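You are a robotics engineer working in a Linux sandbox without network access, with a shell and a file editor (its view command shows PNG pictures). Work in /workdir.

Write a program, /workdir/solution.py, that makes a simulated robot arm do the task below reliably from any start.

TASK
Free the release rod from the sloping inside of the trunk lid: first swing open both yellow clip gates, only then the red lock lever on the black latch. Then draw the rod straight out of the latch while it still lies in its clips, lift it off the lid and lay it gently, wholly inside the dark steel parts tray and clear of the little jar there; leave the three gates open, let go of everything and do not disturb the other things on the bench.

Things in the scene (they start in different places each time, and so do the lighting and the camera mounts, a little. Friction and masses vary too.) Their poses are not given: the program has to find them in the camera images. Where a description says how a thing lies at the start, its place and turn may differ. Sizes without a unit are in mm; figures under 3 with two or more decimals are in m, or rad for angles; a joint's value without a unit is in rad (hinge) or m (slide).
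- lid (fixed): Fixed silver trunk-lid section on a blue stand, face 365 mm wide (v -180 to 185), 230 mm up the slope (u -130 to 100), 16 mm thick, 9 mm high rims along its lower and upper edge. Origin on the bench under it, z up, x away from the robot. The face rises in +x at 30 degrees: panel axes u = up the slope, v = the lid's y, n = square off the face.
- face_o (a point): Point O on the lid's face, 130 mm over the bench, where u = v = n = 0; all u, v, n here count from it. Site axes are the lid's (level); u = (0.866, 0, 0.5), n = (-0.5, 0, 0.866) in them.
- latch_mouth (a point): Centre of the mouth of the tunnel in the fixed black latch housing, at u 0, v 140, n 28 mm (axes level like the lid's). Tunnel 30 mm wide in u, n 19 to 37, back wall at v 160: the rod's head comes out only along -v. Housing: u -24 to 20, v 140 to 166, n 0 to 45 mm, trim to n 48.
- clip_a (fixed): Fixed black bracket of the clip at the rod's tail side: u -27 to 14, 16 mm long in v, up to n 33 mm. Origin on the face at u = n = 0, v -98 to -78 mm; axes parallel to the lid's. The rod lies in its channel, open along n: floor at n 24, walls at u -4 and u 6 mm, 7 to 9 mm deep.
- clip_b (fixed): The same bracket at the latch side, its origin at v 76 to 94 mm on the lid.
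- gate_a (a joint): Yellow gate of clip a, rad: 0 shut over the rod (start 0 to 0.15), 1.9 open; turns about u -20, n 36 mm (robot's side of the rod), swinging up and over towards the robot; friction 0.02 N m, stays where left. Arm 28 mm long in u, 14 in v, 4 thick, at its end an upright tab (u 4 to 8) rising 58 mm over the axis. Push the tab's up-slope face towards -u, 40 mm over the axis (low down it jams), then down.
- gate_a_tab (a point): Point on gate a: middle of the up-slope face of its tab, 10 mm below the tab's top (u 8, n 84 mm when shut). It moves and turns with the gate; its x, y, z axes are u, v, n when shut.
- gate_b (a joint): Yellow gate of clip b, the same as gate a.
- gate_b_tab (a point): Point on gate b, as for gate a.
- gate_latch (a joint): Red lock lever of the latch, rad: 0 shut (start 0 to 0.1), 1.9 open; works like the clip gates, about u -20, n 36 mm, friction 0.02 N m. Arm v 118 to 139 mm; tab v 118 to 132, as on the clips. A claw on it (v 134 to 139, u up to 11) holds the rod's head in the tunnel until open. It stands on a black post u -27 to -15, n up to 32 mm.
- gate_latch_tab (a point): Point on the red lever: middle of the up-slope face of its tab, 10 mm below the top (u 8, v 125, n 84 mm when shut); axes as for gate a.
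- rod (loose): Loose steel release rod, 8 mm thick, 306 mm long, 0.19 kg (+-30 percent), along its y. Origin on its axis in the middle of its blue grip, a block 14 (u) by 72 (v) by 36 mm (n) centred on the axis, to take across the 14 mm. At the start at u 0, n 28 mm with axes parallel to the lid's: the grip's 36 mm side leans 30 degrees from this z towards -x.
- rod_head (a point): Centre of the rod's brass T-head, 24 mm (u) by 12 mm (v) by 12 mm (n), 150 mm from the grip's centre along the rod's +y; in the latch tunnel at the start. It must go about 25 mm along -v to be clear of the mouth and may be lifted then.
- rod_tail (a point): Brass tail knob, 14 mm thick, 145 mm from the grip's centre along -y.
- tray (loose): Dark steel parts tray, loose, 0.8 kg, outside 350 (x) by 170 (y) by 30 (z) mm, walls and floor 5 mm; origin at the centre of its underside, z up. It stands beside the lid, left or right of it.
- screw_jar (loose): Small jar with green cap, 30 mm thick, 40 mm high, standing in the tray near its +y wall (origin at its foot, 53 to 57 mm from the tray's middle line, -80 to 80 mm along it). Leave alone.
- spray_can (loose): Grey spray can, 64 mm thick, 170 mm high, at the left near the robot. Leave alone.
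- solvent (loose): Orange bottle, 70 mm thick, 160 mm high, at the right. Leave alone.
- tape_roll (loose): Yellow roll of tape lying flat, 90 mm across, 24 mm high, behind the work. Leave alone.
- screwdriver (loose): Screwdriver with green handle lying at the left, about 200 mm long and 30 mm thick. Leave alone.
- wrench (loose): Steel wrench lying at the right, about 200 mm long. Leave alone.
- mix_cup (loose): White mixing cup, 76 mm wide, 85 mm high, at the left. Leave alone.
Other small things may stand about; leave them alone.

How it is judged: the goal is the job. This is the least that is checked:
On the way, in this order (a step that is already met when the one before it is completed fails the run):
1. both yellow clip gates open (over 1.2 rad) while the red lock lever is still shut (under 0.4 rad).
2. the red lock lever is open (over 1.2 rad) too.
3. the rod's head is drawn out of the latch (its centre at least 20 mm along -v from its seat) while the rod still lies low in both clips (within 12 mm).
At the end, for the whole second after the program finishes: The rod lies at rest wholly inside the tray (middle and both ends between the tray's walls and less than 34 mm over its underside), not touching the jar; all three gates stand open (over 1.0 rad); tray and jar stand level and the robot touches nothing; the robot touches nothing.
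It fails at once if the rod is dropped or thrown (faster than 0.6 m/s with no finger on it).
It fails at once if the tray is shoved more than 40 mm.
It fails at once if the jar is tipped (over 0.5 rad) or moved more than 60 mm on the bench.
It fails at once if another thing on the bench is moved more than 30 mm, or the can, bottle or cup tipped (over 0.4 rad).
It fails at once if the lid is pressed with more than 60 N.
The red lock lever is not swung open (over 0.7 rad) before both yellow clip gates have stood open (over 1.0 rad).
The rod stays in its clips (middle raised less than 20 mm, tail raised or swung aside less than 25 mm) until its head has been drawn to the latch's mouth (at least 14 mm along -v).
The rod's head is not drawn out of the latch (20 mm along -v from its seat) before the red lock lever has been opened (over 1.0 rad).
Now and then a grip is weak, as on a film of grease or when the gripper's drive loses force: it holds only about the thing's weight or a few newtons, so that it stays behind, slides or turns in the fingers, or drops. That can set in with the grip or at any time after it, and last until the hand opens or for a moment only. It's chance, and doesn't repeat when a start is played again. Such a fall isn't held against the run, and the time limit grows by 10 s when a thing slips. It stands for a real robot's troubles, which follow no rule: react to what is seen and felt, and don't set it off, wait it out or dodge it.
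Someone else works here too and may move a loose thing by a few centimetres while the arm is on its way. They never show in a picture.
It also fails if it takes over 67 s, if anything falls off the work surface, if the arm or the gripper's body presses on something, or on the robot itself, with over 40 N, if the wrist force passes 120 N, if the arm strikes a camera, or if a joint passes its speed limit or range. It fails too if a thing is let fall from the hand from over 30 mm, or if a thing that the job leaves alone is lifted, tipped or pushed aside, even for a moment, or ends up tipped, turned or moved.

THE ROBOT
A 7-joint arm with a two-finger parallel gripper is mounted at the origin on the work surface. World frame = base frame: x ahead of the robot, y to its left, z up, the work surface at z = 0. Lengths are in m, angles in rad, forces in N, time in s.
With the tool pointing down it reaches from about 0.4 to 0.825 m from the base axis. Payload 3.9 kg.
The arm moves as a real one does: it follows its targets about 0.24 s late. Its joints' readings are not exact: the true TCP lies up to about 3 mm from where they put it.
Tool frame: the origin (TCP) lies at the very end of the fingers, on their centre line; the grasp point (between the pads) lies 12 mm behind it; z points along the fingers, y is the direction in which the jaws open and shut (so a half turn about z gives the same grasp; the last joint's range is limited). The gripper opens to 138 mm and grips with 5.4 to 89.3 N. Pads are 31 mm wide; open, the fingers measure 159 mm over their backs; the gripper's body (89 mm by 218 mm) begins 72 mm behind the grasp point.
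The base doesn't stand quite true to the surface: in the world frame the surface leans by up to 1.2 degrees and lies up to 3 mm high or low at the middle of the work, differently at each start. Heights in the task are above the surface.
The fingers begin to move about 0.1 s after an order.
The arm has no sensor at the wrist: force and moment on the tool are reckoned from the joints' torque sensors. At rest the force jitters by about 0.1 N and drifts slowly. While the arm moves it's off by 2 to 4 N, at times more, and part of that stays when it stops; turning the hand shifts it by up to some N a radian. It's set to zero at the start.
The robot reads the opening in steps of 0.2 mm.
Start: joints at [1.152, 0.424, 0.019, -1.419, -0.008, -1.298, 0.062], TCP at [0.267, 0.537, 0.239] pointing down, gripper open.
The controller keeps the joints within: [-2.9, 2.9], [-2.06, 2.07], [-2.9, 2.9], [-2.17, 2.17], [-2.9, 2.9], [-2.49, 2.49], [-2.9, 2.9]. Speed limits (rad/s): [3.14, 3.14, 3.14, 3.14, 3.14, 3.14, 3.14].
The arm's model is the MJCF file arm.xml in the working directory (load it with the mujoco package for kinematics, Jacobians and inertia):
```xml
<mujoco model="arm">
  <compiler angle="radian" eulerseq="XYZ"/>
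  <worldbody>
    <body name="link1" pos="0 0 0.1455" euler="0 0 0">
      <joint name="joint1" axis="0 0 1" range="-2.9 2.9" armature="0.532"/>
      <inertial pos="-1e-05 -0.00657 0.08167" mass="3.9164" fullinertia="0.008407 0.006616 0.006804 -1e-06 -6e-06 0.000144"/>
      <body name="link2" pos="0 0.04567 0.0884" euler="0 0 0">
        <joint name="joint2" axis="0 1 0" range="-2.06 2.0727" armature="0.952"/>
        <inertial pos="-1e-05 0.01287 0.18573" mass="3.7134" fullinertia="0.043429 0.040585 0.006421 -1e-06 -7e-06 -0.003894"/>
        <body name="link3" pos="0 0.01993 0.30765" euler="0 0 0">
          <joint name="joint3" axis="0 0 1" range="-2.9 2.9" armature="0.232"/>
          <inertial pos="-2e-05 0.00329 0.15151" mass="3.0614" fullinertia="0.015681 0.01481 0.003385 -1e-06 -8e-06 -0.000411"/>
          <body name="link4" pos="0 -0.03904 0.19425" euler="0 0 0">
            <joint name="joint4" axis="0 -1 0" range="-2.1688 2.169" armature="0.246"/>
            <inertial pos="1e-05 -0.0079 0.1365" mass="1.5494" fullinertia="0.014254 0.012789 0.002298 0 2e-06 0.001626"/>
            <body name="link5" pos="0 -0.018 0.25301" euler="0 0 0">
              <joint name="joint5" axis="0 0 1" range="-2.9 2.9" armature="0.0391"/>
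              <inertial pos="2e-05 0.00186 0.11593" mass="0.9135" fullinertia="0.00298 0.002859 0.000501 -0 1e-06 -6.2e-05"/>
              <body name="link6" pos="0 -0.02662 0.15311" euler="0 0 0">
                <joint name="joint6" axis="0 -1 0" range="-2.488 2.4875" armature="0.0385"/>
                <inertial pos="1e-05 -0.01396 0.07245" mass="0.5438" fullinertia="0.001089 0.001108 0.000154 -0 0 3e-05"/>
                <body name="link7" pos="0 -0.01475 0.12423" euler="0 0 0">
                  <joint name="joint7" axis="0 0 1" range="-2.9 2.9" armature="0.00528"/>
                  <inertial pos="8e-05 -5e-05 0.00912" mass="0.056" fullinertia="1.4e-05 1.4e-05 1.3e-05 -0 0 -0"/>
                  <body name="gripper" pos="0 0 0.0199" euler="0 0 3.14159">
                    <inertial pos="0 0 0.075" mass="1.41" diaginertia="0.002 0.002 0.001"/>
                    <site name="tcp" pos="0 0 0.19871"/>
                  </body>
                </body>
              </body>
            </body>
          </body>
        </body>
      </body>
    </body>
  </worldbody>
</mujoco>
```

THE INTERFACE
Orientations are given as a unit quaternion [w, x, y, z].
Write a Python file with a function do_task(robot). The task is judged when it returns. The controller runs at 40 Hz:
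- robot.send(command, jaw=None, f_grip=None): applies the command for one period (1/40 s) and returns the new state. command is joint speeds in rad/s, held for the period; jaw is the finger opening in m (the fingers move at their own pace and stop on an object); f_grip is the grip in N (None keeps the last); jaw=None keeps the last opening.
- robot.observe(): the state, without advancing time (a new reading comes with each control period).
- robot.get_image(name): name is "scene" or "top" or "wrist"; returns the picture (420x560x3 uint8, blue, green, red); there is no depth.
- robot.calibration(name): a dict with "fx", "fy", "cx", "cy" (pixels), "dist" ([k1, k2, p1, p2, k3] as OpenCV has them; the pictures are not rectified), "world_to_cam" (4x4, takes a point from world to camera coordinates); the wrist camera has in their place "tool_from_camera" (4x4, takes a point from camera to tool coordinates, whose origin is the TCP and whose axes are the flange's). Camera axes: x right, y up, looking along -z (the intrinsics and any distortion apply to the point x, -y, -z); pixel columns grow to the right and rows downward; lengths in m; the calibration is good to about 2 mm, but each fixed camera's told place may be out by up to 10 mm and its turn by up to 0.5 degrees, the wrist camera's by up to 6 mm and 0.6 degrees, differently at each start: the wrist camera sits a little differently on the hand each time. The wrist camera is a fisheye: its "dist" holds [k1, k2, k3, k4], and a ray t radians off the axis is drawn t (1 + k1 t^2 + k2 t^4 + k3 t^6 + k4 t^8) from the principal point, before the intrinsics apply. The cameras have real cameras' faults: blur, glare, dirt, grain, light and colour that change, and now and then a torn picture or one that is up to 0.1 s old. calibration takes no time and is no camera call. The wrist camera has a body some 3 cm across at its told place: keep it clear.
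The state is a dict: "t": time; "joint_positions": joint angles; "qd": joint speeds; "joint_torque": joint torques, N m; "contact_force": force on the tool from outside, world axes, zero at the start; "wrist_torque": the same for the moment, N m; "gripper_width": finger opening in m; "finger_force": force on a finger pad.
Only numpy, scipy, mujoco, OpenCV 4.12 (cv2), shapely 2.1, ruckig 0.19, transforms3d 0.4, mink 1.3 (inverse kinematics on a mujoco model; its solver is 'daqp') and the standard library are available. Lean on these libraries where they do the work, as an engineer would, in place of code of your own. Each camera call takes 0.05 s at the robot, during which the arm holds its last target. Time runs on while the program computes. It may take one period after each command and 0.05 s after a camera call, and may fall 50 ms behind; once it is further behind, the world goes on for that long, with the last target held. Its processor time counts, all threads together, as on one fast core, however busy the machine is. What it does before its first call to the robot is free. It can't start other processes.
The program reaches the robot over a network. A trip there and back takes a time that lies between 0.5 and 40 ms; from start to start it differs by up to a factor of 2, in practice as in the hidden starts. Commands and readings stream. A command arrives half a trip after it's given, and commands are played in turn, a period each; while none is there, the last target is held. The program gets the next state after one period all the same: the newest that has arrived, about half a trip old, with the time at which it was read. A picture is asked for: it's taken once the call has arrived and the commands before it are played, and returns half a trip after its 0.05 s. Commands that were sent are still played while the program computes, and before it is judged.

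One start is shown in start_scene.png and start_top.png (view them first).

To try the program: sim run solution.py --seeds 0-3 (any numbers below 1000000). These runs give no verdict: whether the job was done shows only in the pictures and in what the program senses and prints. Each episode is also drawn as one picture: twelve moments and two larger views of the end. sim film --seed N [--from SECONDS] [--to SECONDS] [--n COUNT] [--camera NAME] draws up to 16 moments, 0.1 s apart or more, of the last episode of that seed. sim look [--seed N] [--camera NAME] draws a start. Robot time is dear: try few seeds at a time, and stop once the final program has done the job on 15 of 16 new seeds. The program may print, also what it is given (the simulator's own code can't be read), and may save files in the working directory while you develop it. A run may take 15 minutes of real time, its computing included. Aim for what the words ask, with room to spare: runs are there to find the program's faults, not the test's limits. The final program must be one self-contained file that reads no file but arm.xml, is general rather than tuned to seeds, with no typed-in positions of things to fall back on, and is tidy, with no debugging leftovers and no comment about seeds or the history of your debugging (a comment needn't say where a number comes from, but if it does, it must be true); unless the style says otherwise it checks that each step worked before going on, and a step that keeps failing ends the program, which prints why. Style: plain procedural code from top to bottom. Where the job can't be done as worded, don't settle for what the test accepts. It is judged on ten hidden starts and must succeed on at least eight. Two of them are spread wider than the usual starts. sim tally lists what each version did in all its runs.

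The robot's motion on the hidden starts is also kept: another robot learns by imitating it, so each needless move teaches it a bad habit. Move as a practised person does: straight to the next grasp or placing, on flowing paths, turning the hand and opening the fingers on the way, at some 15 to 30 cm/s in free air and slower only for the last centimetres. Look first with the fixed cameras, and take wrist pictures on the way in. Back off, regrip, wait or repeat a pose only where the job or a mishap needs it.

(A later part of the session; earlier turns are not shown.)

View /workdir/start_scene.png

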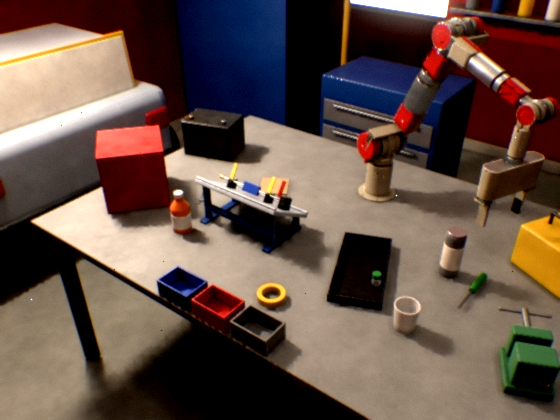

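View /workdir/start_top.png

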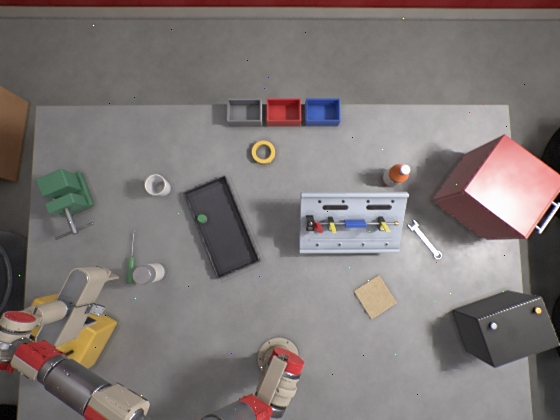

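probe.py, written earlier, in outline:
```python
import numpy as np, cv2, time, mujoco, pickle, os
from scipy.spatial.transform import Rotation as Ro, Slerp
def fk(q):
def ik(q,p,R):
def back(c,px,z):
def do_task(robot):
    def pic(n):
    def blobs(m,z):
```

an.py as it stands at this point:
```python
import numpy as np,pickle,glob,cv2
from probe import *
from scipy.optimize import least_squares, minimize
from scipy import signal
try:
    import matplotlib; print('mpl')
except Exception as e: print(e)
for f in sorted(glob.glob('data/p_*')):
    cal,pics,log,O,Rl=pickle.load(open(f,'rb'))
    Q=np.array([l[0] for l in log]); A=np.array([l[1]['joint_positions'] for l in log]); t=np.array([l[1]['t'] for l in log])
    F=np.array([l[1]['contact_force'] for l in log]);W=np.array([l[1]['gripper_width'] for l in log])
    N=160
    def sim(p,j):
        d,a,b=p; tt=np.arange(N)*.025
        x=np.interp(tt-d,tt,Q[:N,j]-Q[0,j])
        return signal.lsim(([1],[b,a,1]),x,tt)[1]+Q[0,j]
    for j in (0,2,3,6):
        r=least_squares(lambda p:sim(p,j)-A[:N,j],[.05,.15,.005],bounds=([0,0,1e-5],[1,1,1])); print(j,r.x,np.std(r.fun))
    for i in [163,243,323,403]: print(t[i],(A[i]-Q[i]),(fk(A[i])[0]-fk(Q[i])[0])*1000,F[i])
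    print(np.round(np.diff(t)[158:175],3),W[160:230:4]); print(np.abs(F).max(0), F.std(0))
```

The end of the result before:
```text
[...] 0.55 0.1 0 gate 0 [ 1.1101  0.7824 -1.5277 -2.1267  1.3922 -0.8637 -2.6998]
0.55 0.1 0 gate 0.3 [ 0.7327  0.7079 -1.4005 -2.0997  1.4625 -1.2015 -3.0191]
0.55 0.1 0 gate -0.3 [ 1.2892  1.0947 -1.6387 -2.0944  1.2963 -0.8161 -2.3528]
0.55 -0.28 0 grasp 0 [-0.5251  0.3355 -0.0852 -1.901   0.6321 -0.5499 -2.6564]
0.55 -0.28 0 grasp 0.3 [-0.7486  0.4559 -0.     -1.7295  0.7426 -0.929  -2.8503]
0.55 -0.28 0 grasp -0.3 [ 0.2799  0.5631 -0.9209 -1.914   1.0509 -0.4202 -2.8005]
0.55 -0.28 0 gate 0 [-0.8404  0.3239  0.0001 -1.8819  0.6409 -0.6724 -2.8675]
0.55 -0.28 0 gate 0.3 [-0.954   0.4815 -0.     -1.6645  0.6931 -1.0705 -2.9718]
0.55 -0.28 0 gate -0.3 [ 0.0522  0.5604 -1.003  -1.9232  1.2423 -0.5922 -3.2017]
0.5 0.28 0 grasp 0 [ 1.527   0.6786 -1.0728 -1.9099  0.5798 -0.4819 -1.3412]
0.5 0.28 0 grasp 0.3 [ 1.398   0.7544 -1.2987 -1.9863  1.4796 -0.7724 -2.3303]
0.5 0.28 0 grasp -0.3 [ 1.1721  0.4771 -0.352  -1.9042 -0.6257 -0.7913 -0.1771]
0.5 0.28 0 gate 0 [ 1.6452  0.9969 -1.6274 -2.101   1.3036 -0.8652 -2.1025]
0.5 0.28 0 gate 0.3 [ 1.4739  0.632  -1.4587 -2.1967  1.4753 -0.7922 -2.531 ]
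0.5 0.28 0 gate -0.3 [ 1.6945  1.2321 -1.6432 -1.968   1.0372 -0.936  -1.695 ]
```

```bash
cd /workdir; mkdir -p looks; time (for s in $(seq 0 47); do f=$(sim look --seed $s --camera top | sed 's/picture: //'); mv $f looks/top_$s.png; done); python -c "
import cv2,numpy as np,pickle,glob
for f in sorted(glob.glob('data/p_*')):
    cal=pickle.load(open(f,'rb'))[0]; print(np.linalg.inv(cal['top']['world_to_cam'])[:3].round(3),np.linalg.inv(cal['scene']['world_to_cam'])[:3,3].round(3))
I=[cv2.imread(f'looks/top_{i}.png')[90:330,100:470] for i in range(8,48)]
cv2.imwrite('m.png',np.vstack([np.hstack(I[k:k+5]) for k in range(0,40,5)]))"
```

View /workdir/m.png

```text
[[-0.01   0.994 -0.107  0.426]
 [-1.    -0.011 -0.008 -0.035]
 [-0.01   0.107  0.994  1.318]] [1.749 0.825 1.156]
[[ 0.024  0.994 -0.103  0.404]
 [-1.     0.022 -0.013 -0.017]
 [-0.011  0.103  0.995  1.338]] [1.745 0.826 1.155]
[[-0.02   0.995 -0.1    0.426]
 [-1.    -0.02  -0.002 -0.007]
 [-0.004  0.1    0.995  1.335]] [1.771 0.819 1.081]
[[ 0.014  0.993 -0.117  0.414]
 [-1.     0.015  0.009 -0.012]
 [ 0.011  0.117  0.993  1.342]] [1.763 0.831 1.142]

real	1m26.276s
user	0m1.246s
sys	0m0.406s
```

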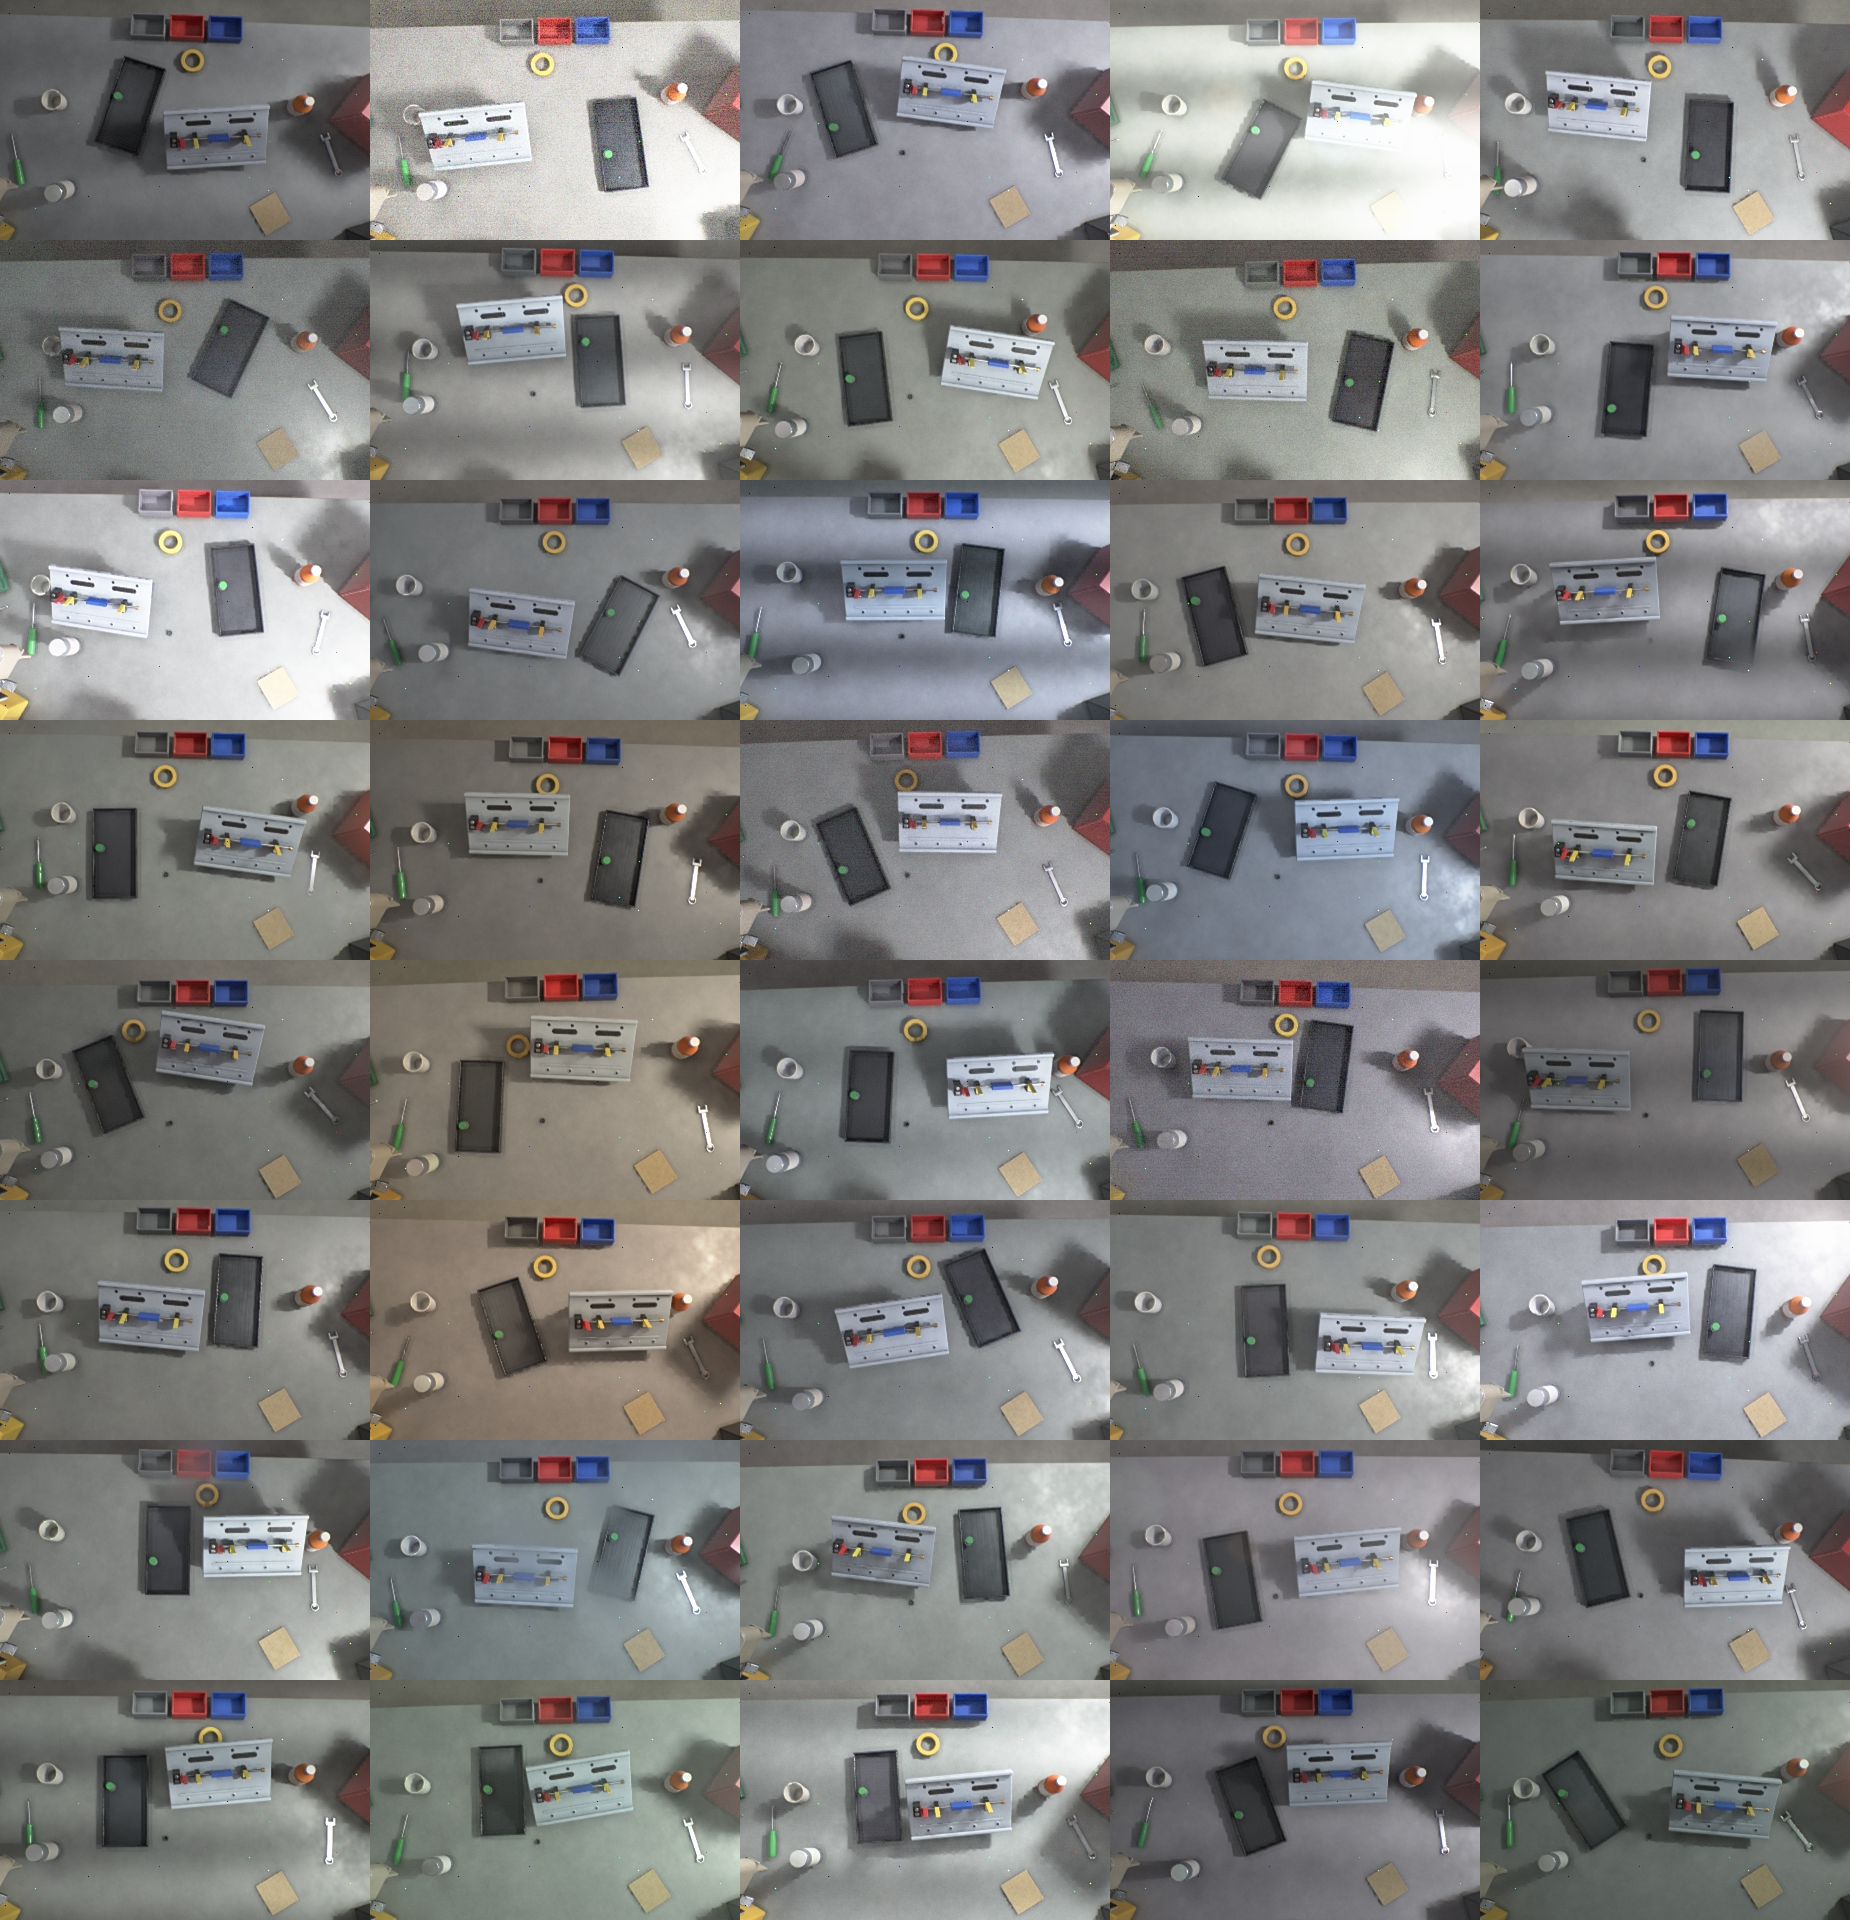

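```bash
cd /workdir; python -c "
import cv2,numpy as np,pickle,glob
rows=[]
for f in sorted(glob.glob('data/p_*')):
    cal,pics,log,O,Rl=pickle.load(open(f,'rb'))
    W=[p[1] for p in pics if p[0]=='wrist']
    r=[]
    for w in (W[2],W[3],W[4]):
        c=w[210:340,230:420].astype(float); c=(c/np.percentile(c,98))**.7*255
        r.append(cv2.resize(c.clip(0,255).astype('uint8'),None,fx=3,fy=3,interpolation=cv2.INTER_CUBIC))
    rows.append(np.hstack(r))
cv2.imwrite('m.png',np.vstack(rows))"
```

View /workdir/m.png

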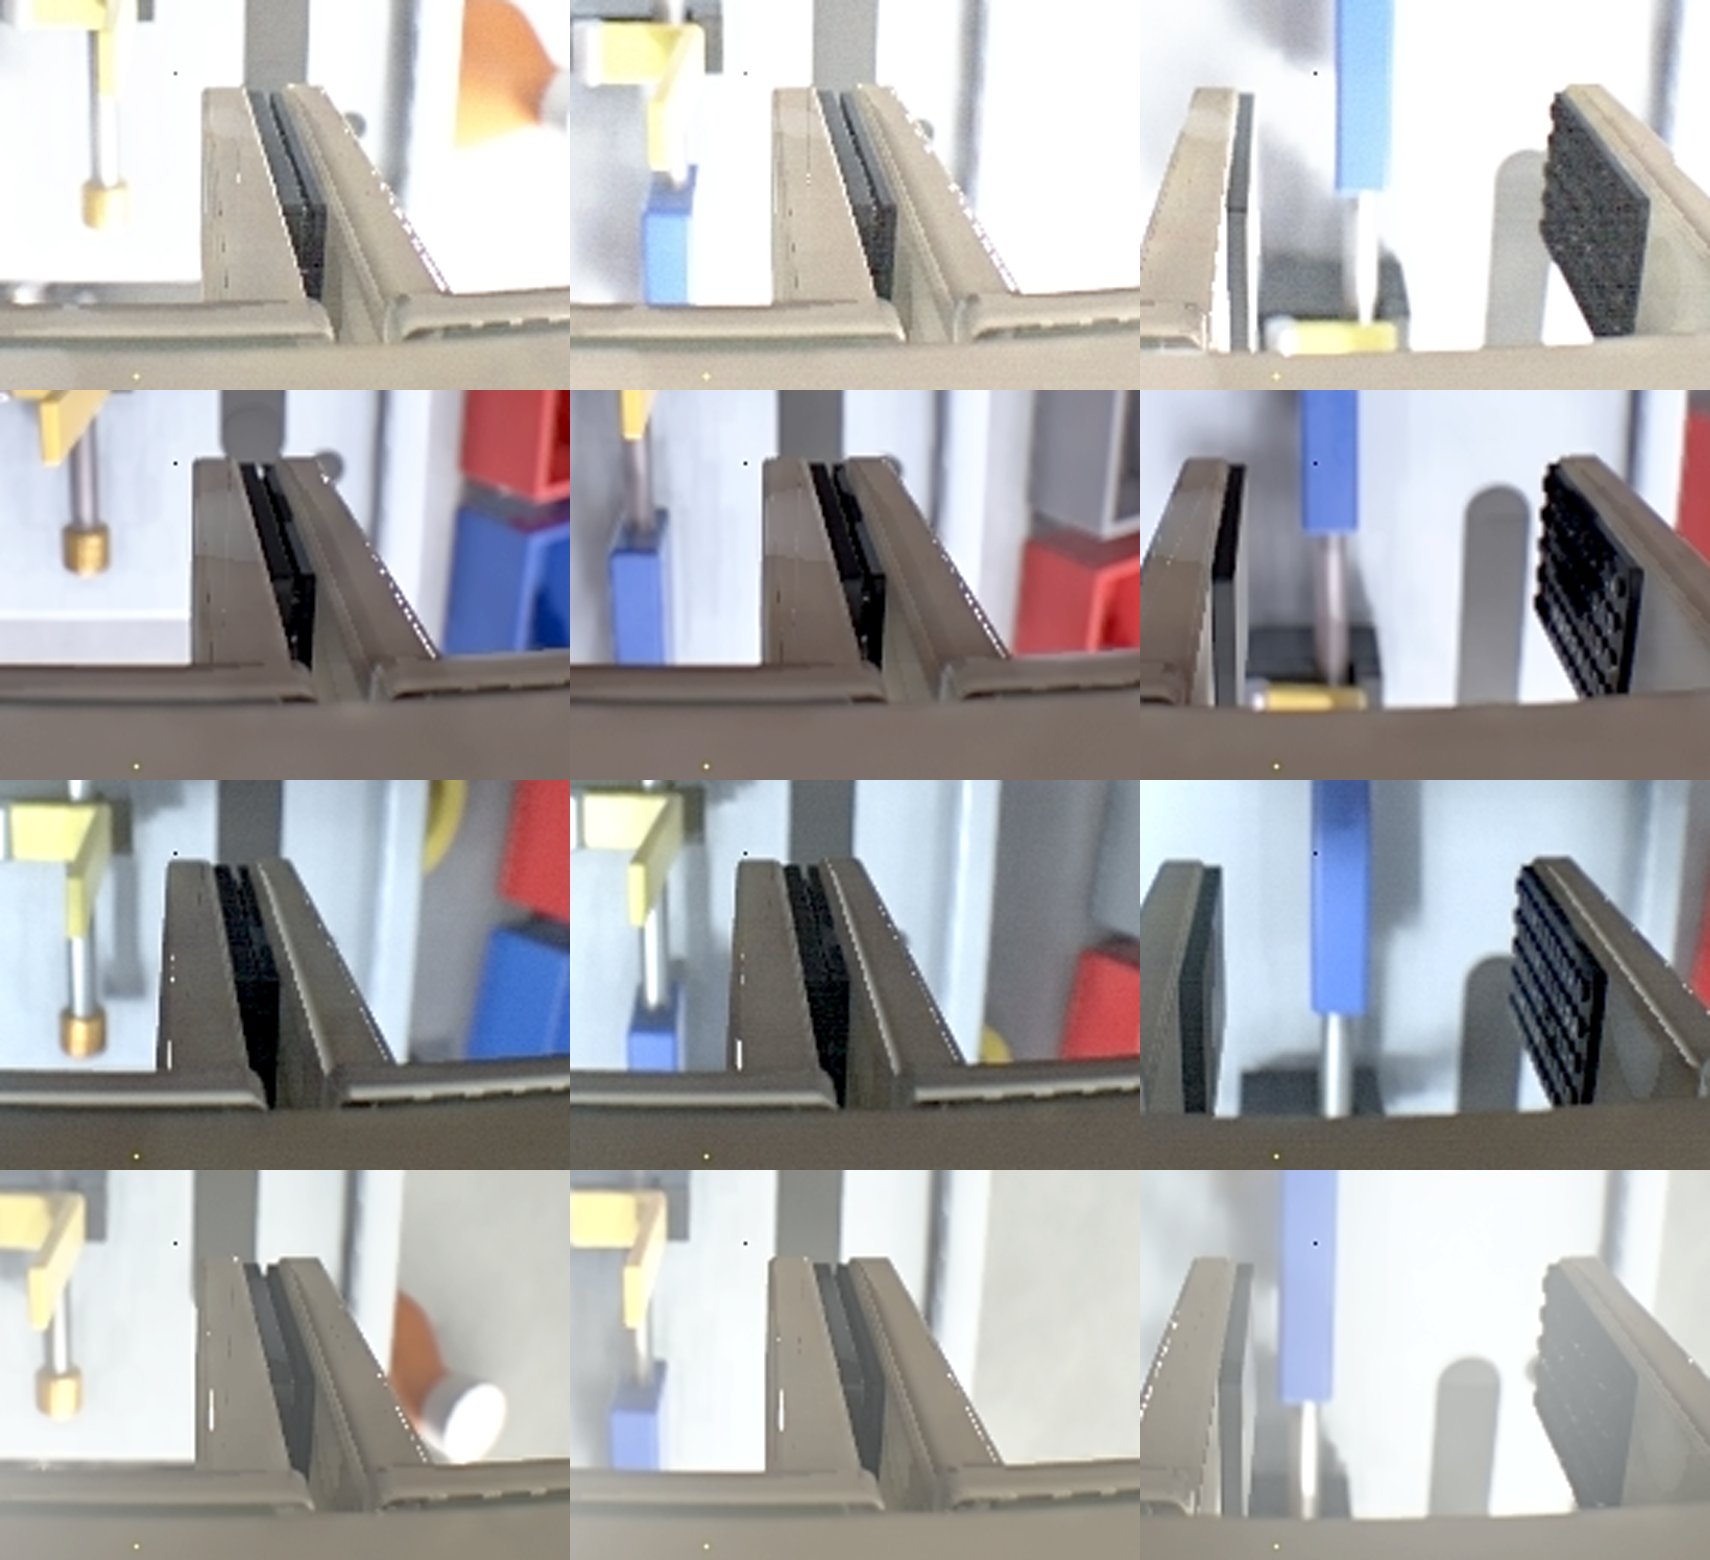

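```bash
cd /workdir; cat > ba.py <<'E'
from probe import *
import glob,itertools
from scipy.optimize import least_squares
def proj(c,P):
    X=P*[1,-1,-1]; r=np.hypot(X[:,0],X[:,1]); t=np.arctan2(r,X[:,2]); s=t*(1+c['dist'][0]*t*t)/r
    return np.c_[c['cx']+c['fx']*s*X[:,0],c['cy']+c['fy']*s*X[:,1]]
def T(p,R): A=np.eye(4);A[:3,:3]=R;A[:3,3]=p;return A
def E(x): return T(x[:3],Ro.from_rotvec(x[3:]).as_matrix())
def ap(A,P): return P@A[:3,:3].T+A[:3,3]
H0=np.array([[-.095,v,0] for v in (-.135,-.045,.045,.135)]+[[.072,v,0] for v in (-.135,-.045,.045,.135)])
BOX=np.array(list(itertools.product([-.007,.007],[-.036,.036],[.01,.046])))
def cen(px):
    m=cv2.moments(cv2.convexHull(px.astype(np.float32))); return np.array([m['m10'],m['m01']])/m['m00']
def cen(px):
    from scipy.spatial import ConvexHull
    p=px[ConvexHull(px).vertices]; q=np.roll(p,-1,0); w=p[:,0]*q[:,1]-q[:,0]*p[:,1]; return ((p+q)*w[:,None]).sum(0)/3/w.sum()
obs=[];L0=[];vis=[]
tips=[[(297.5,239.5),(337.5,238.5)],[(294.3,233),(334,232)],[(285.7,237),(325.7,236)],[(296.7,239.7),(336,239.3)]]
for k,f in enumerate(sorted(glob.glob('data/p_*'))):
    cal,pics,log,O,Rl=pickle.load(open(f,'rb')); c=cal['wrist']; L=T(O,np.c_[Rl[:,1],Rl[:,0],-Rl[:,2]]); L0.append(L)
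    for _,im,s in [p for p in pics if p[0]=='wrist'][1:5]:
        Tt=T(*fk(s['joint_positions'])); C=np.linalg.inv(Tt@c['tool_from_camera'])@L
        f=cv2.GaussianBlur(im,(0,0),1).astype(np.float32)+5
        bl=(f[...,0]-f[...,2])/f.sum(2); pc=cen(proj(c,ap(C,BOX)))
        n,l,st,cc=cv2.connectedComponentsWithStats((bl>.12).astype('uint8'))
        i=min([i for i in range(1,n) if st[i,4]>300],key=lambda i:np.linalg.norm(cc[i]-pc)); sh=cc[i]-pc
        if pc[1]<250: obs.append((k,Tt,-1,cc[i]))
        g=np.log(f.mean(2)); dog=cv2.GaussianBlur(g,(0,0),6)-cv2.GaussianBlur(g,(0,0),2.5)
        im=im.copy()
        for j,p in enumerate(proj(c,ap(C,H0))+sh):
            x,y=p.round().astype(int)
            if not(20<y<285) or (y>215 and x>290): continue
            w=dog[y-14:y+15,x-14:x+15]; a,b=np.unravel_index(w.argmax(),w.shape)
            if min(a,b)<2 or max(a,b)>26: continue
            dx=(w[a,b+1]-w[a,b-1])/2/(2*w[a,b]-w[a,b+1]-w[a,b-1]); dy=(w[a+1,b]-w[a-1,b])/2/(2*w[a,b]-w[a+1,b]-w[a-1,b])
            obs.append((k,Tt,j,np.array([x-14+b+dx,y-14+a+dy]))); cv2.circle(im,(x-14+b,y-14+a),8,(0,255,0))
        vis.append(im)
cv2.imwrite('m.png',np.vstack([np.hstack(vis[i:i+4]) for i in range(0,16,4)])[::,::])
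def res(x,pr=False):
    H=np.c_[x[:16].reshape(8,2),np.zeros(8)]; r=[]
    for k,Tt,j,px in obs:
        y=x[17+12*k:29+12*k]; C=np.linalg.inv(Tt@E(y[6:]*[1,1,1,0,0,0])@c['tool_from_camera']@E(y[6:]*[0,0,0,1,1,1]))@L0[k]@E(y[:6])
        r+=list((cen(proj(c,ap(C,BOX))) if j<0 else proj(c,ap(C,H[[j]]))[0])-px)
    if pr: print(np.std(r),np.median(np.abs(r)))
    for k in range(4):
        y=x[17+12*k:29+12*k]; r+=list(y[6:9]/.003)+list(y[9:]/.005)
        C=np.linalg.inv(E(y[6:]*[1,1,1,0,0,0])@c['tool_from_camera']@E(y[6:]*[0,0,0,1,1,1]))
        r+=list((proj(c,ap(C,np.array([[x[16],-.0103,0],[x[16],.0103,0]])))-tips[k]).ravel())
    return np.array(r)
r=least_squares(res,np.r_[H0[:,:2].ravel(),.011,np.zeros(48)],loss='soft_l1',x_scale=.01); res(r.x,1)
print(r.x[:16].reshape(8,2)*1000,r.x[16]); print(r.x[17:].reshape(4,12)*1000)
for k in range(4): print((L0[k]@E(r.x[17+12*k:23+12*k]))[:3])
E
python ba.py
```

```text
20.347292504572245 0.28034955360656966
[[-102.4386 -125.1303]
 [ -99.8304  -40.3638]
 [ -97.0884   45.174 ]
 [ -94.3224  125.4429]
 [  46.3412  -55.9506]
 [  68.2852  -46.3308]
 [  71.9231   38.6825]
 [  74.7423  119.1059]] 0.011298620653673272
[[ -7.0603  -6.1783   6.1473 -52.1278 -21.1935  30.0425   0.6433  -2.152    0.9009   4.8175  -3.745   -4.1299]
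 [ -5.1929   6.7951   4.4107   5.5335 -27.4833  52.1416  -1.8715   0.3713  -0.4882   2.0785   0.9233  -4.2312]
 [ -1.3498 -20.4912   1.7769 -20.3291  14.2106  15.5176   0.2742   4.7896   0.1108   1.395    0.7002 -11.3502]
 [-10.0273  -7.4601   2.5054 -10.1878 -26.0175  34.5212   0.5829  -1.0509   0.0049   7.558   -0.3197  -0.6171]]
[[ 0.8516  0.1345 -0.5066  0.5461]
 [-0.0844  0.9891  0.1208 -0.2842]
 [ 0.5173 -0.0601  0.8536  0.1322]]
[[ 0.8503 -0.0545 -0.5234  0.5858]
 [ 0.0579  0.9983 -0.0099  0.1128]
 [ 0.523  -0.0219  0.852   0.1316]]
[[ 0.8602 -0.1577 -0.485   0.5212]
 [ 0.15    0.9872 -0.0551  0.0663]
 [ 0.4874 -0.0253  0.8728  0.1312]]
[[ 0.8501  0.0976 -0.5174  0.5497]
 [-0.0696  0.9949  0.0734 -0.2729]
 [ 0.5219 -0.0264  0.8526  0.1275]]
```

```bash
cd /workdir; python - <<'E'
s=open('ba.py').read()
s=s.replace("H0=np.array([[-.095,v,0] for v in (-.135,-.045,.045,.135)]+[[.072,v,0] for v in (-.135,-.045,.045,.135)])","H0=np.array([[-.098,v,0] for v in (-.125,-.042,.042,.125)]+[[.07,v,0] for v in (-.125,-.042,.042,.125)])")
s=s.replace("L0.append(L)","L=L@E(np.array(FIX[k])/1000);L0.append(L)").replace("obs=[];","FIX=[[-7,-6,6,-52,-21,60],[-5,7,4,5,-27,82],[-1,-20,2,-20,14,45],[-10,-7,2,-10,-26,64]];obs=[];")
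s=s.replace("    return np.array(r)","    r.append((H[0,0]-H[3,0])*1e4)\n    return np.array(r)")
open('ba.py','w').write(s)
E
python ba.py
```

View /workdir/m.png

```text
19.258465285288054 0.25111151045895497
[[ -97.4758 -129.8553]
 [ -97.3566  -44.4299]
 [ -97.4931   40.7261]
 [ -97.4758  121.0705]
 [ 557.8623 -753.455 ]
 [  70.8361  -44.4194]
 [  71.0727   40.8702]
 [  70.7313  121.3769]] 0.01140781397741659
[[ -0.1768   0.6328   0.9205  40.6766  17.0475 -66.5511   0.3445  -2.8141   0.8243   7.0526  -7.2631  -3.9844]
 [ -0.8739   0.5      0.0914  10.889   12.4283 -65.3549  -1.7549   0.3248  -0.4615   1.8267   0.7779  -2.3797]
 [ -1.0113   0.128   -0.1587  18.3677  19.3092 -64.4266   0.3521   4.7207   0.1342   1.2912   0.5515  -8.2798]
 [ -0.5924   0.1441   0.5746  20.5501  12.5389 -67.7898   0.7282  -1.1595   0.022    7.2813  -0.8508  -0.0556]]
[[ 0.855   0.1452 -0.4977  0.5457]
 [-0.1223  0.9894  0.0786 -0.2833]
 [ 0.5039 -0.0063  0.8637  0.1327]]
[[ 0.8586 -0.0296 -0.5117  0.5853]
 [ 0.0226  0.9995 -0.0199  0.1135]
 [ 0.5121  0.0055  0.8589  0.1309]]
[[ 0.8744 -0.1361 -0.4658  0.5205]
 [ 0.1166  0.9907 -0.0706  0.0668]
 [ 0.471   0.0074  0.8821  0.131 ]]
[[ 0.8525  0.1195 -0.5088  0.5492]
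 [-0.1084  0.9928  0.0514 -0.2722]
 [ 0.5113  0.0113  0.8593  0.1273]]
```

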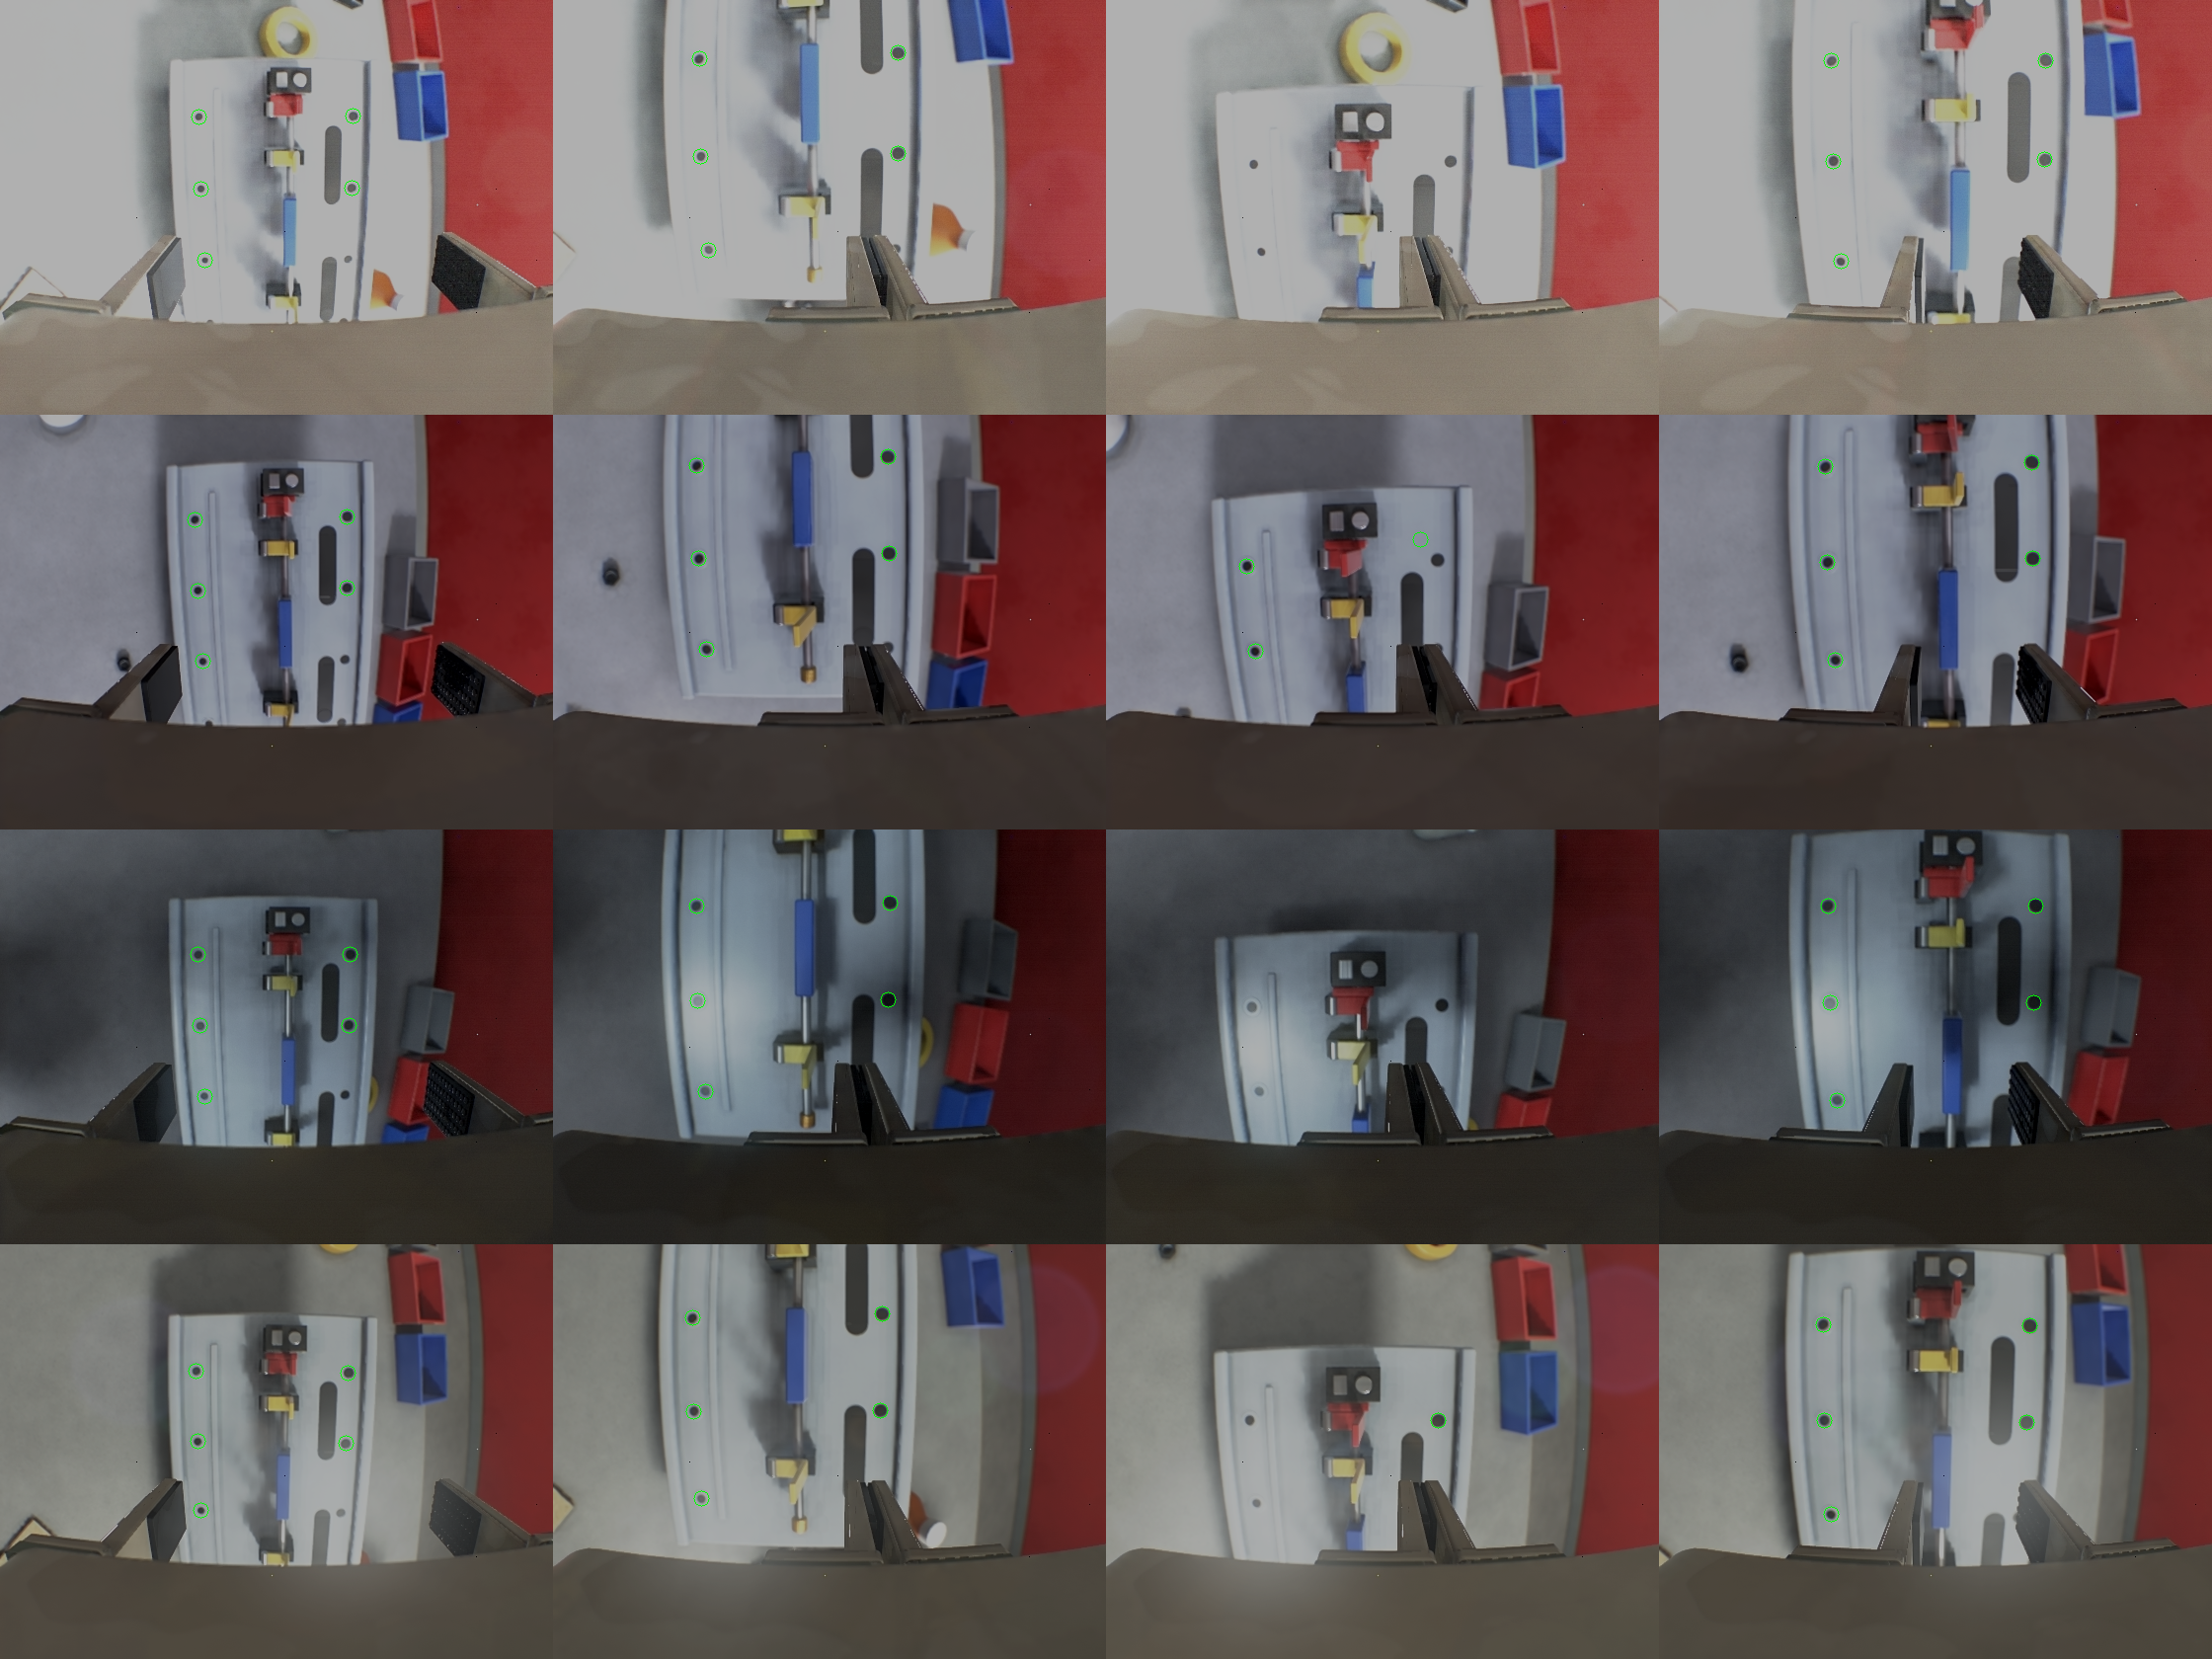

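```bash
cd /workdir; cat > plot.py <<'E'
import numpy as np,cv2
COL=[(255,0,0),(0,160,0),(0,0,255),(200,160,0),(200,0,200),(0,160,220),(0,0,0)]
def panel(t,Y,title,w=1500,h=220):
    Y=np.array(Y,float).reshape(len(t),-1); im=np.full((h,w,3),255,np.uint8); lo,hi=Y.min(),Y.max()+1e-9
    X=lambda x:((x-t[0])/(t[-1]-t[0])*(w-10)+5)
    V=lambda y:h-8-(y-lo)/(hi-lo)*(h-26)
    for s in range(int(t[0])+1,int(t[-1])+1):
        cv2.line(im,(int(X(s)),0),(int(X(s)),h),(225,)*3); cv2.putText(im,str(s),(int(X(s)),h-2),0,.35,(90,)*3)
    cv2.line(im,(0,int(V(0))),(w,int(V(0))),(170,)*3)
    for j in range(Y.shape[1]): cv2.polylines(im,[np.c_[X(t),V(Y[:,j])].astype(np.int32)],False,COL[j],1,cv2.LINE_AA)
    cv2.putText(im,f'{title} [{lo:.3f},{hi:.3f}]',(5,14),0,.5,(0,0,0)); im[-1]=0; return im
E
cat > an.py <<'E'
from probe import *; from plot import *; import glob
P=[]
for f in sorted(glob.glob('data/p_*'))[1:3]:
    cal,pics,log,O,Rl=pickle.load(open(f,'rb'))
    Q=np.array([l[0] for l in log]); A=np.array([l[1]['joint_positions'] for l in log]); t=np.array([l[1]['t'] for l in log])
    F=np.array([l[1]['contact_force'] for l in log])
    m=Q.copy()
    for i in range(1,len(m)): m[i]=m[i-1]+(Q[i]-m[i-1])*(1-np.exp(-(t[i]-t[i-1])/.14))
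    m=np.array([np.interp(t-.13,t,m[:,j]) for j in range(7)]).T
    P+=[panel(t,np.gradient(Q,axis=0)*40,'qd'),panel(t,A-m,'err'),panel(t,[(fk(a)[0]-fk(b)[0])*1e3 for a,b in zip(A,m)],'tcp err'),panel(t,F,'F')]
cv2.imwrite('m.png',np.vstack(P))
E
python an.py
```

View /workdir/m.png

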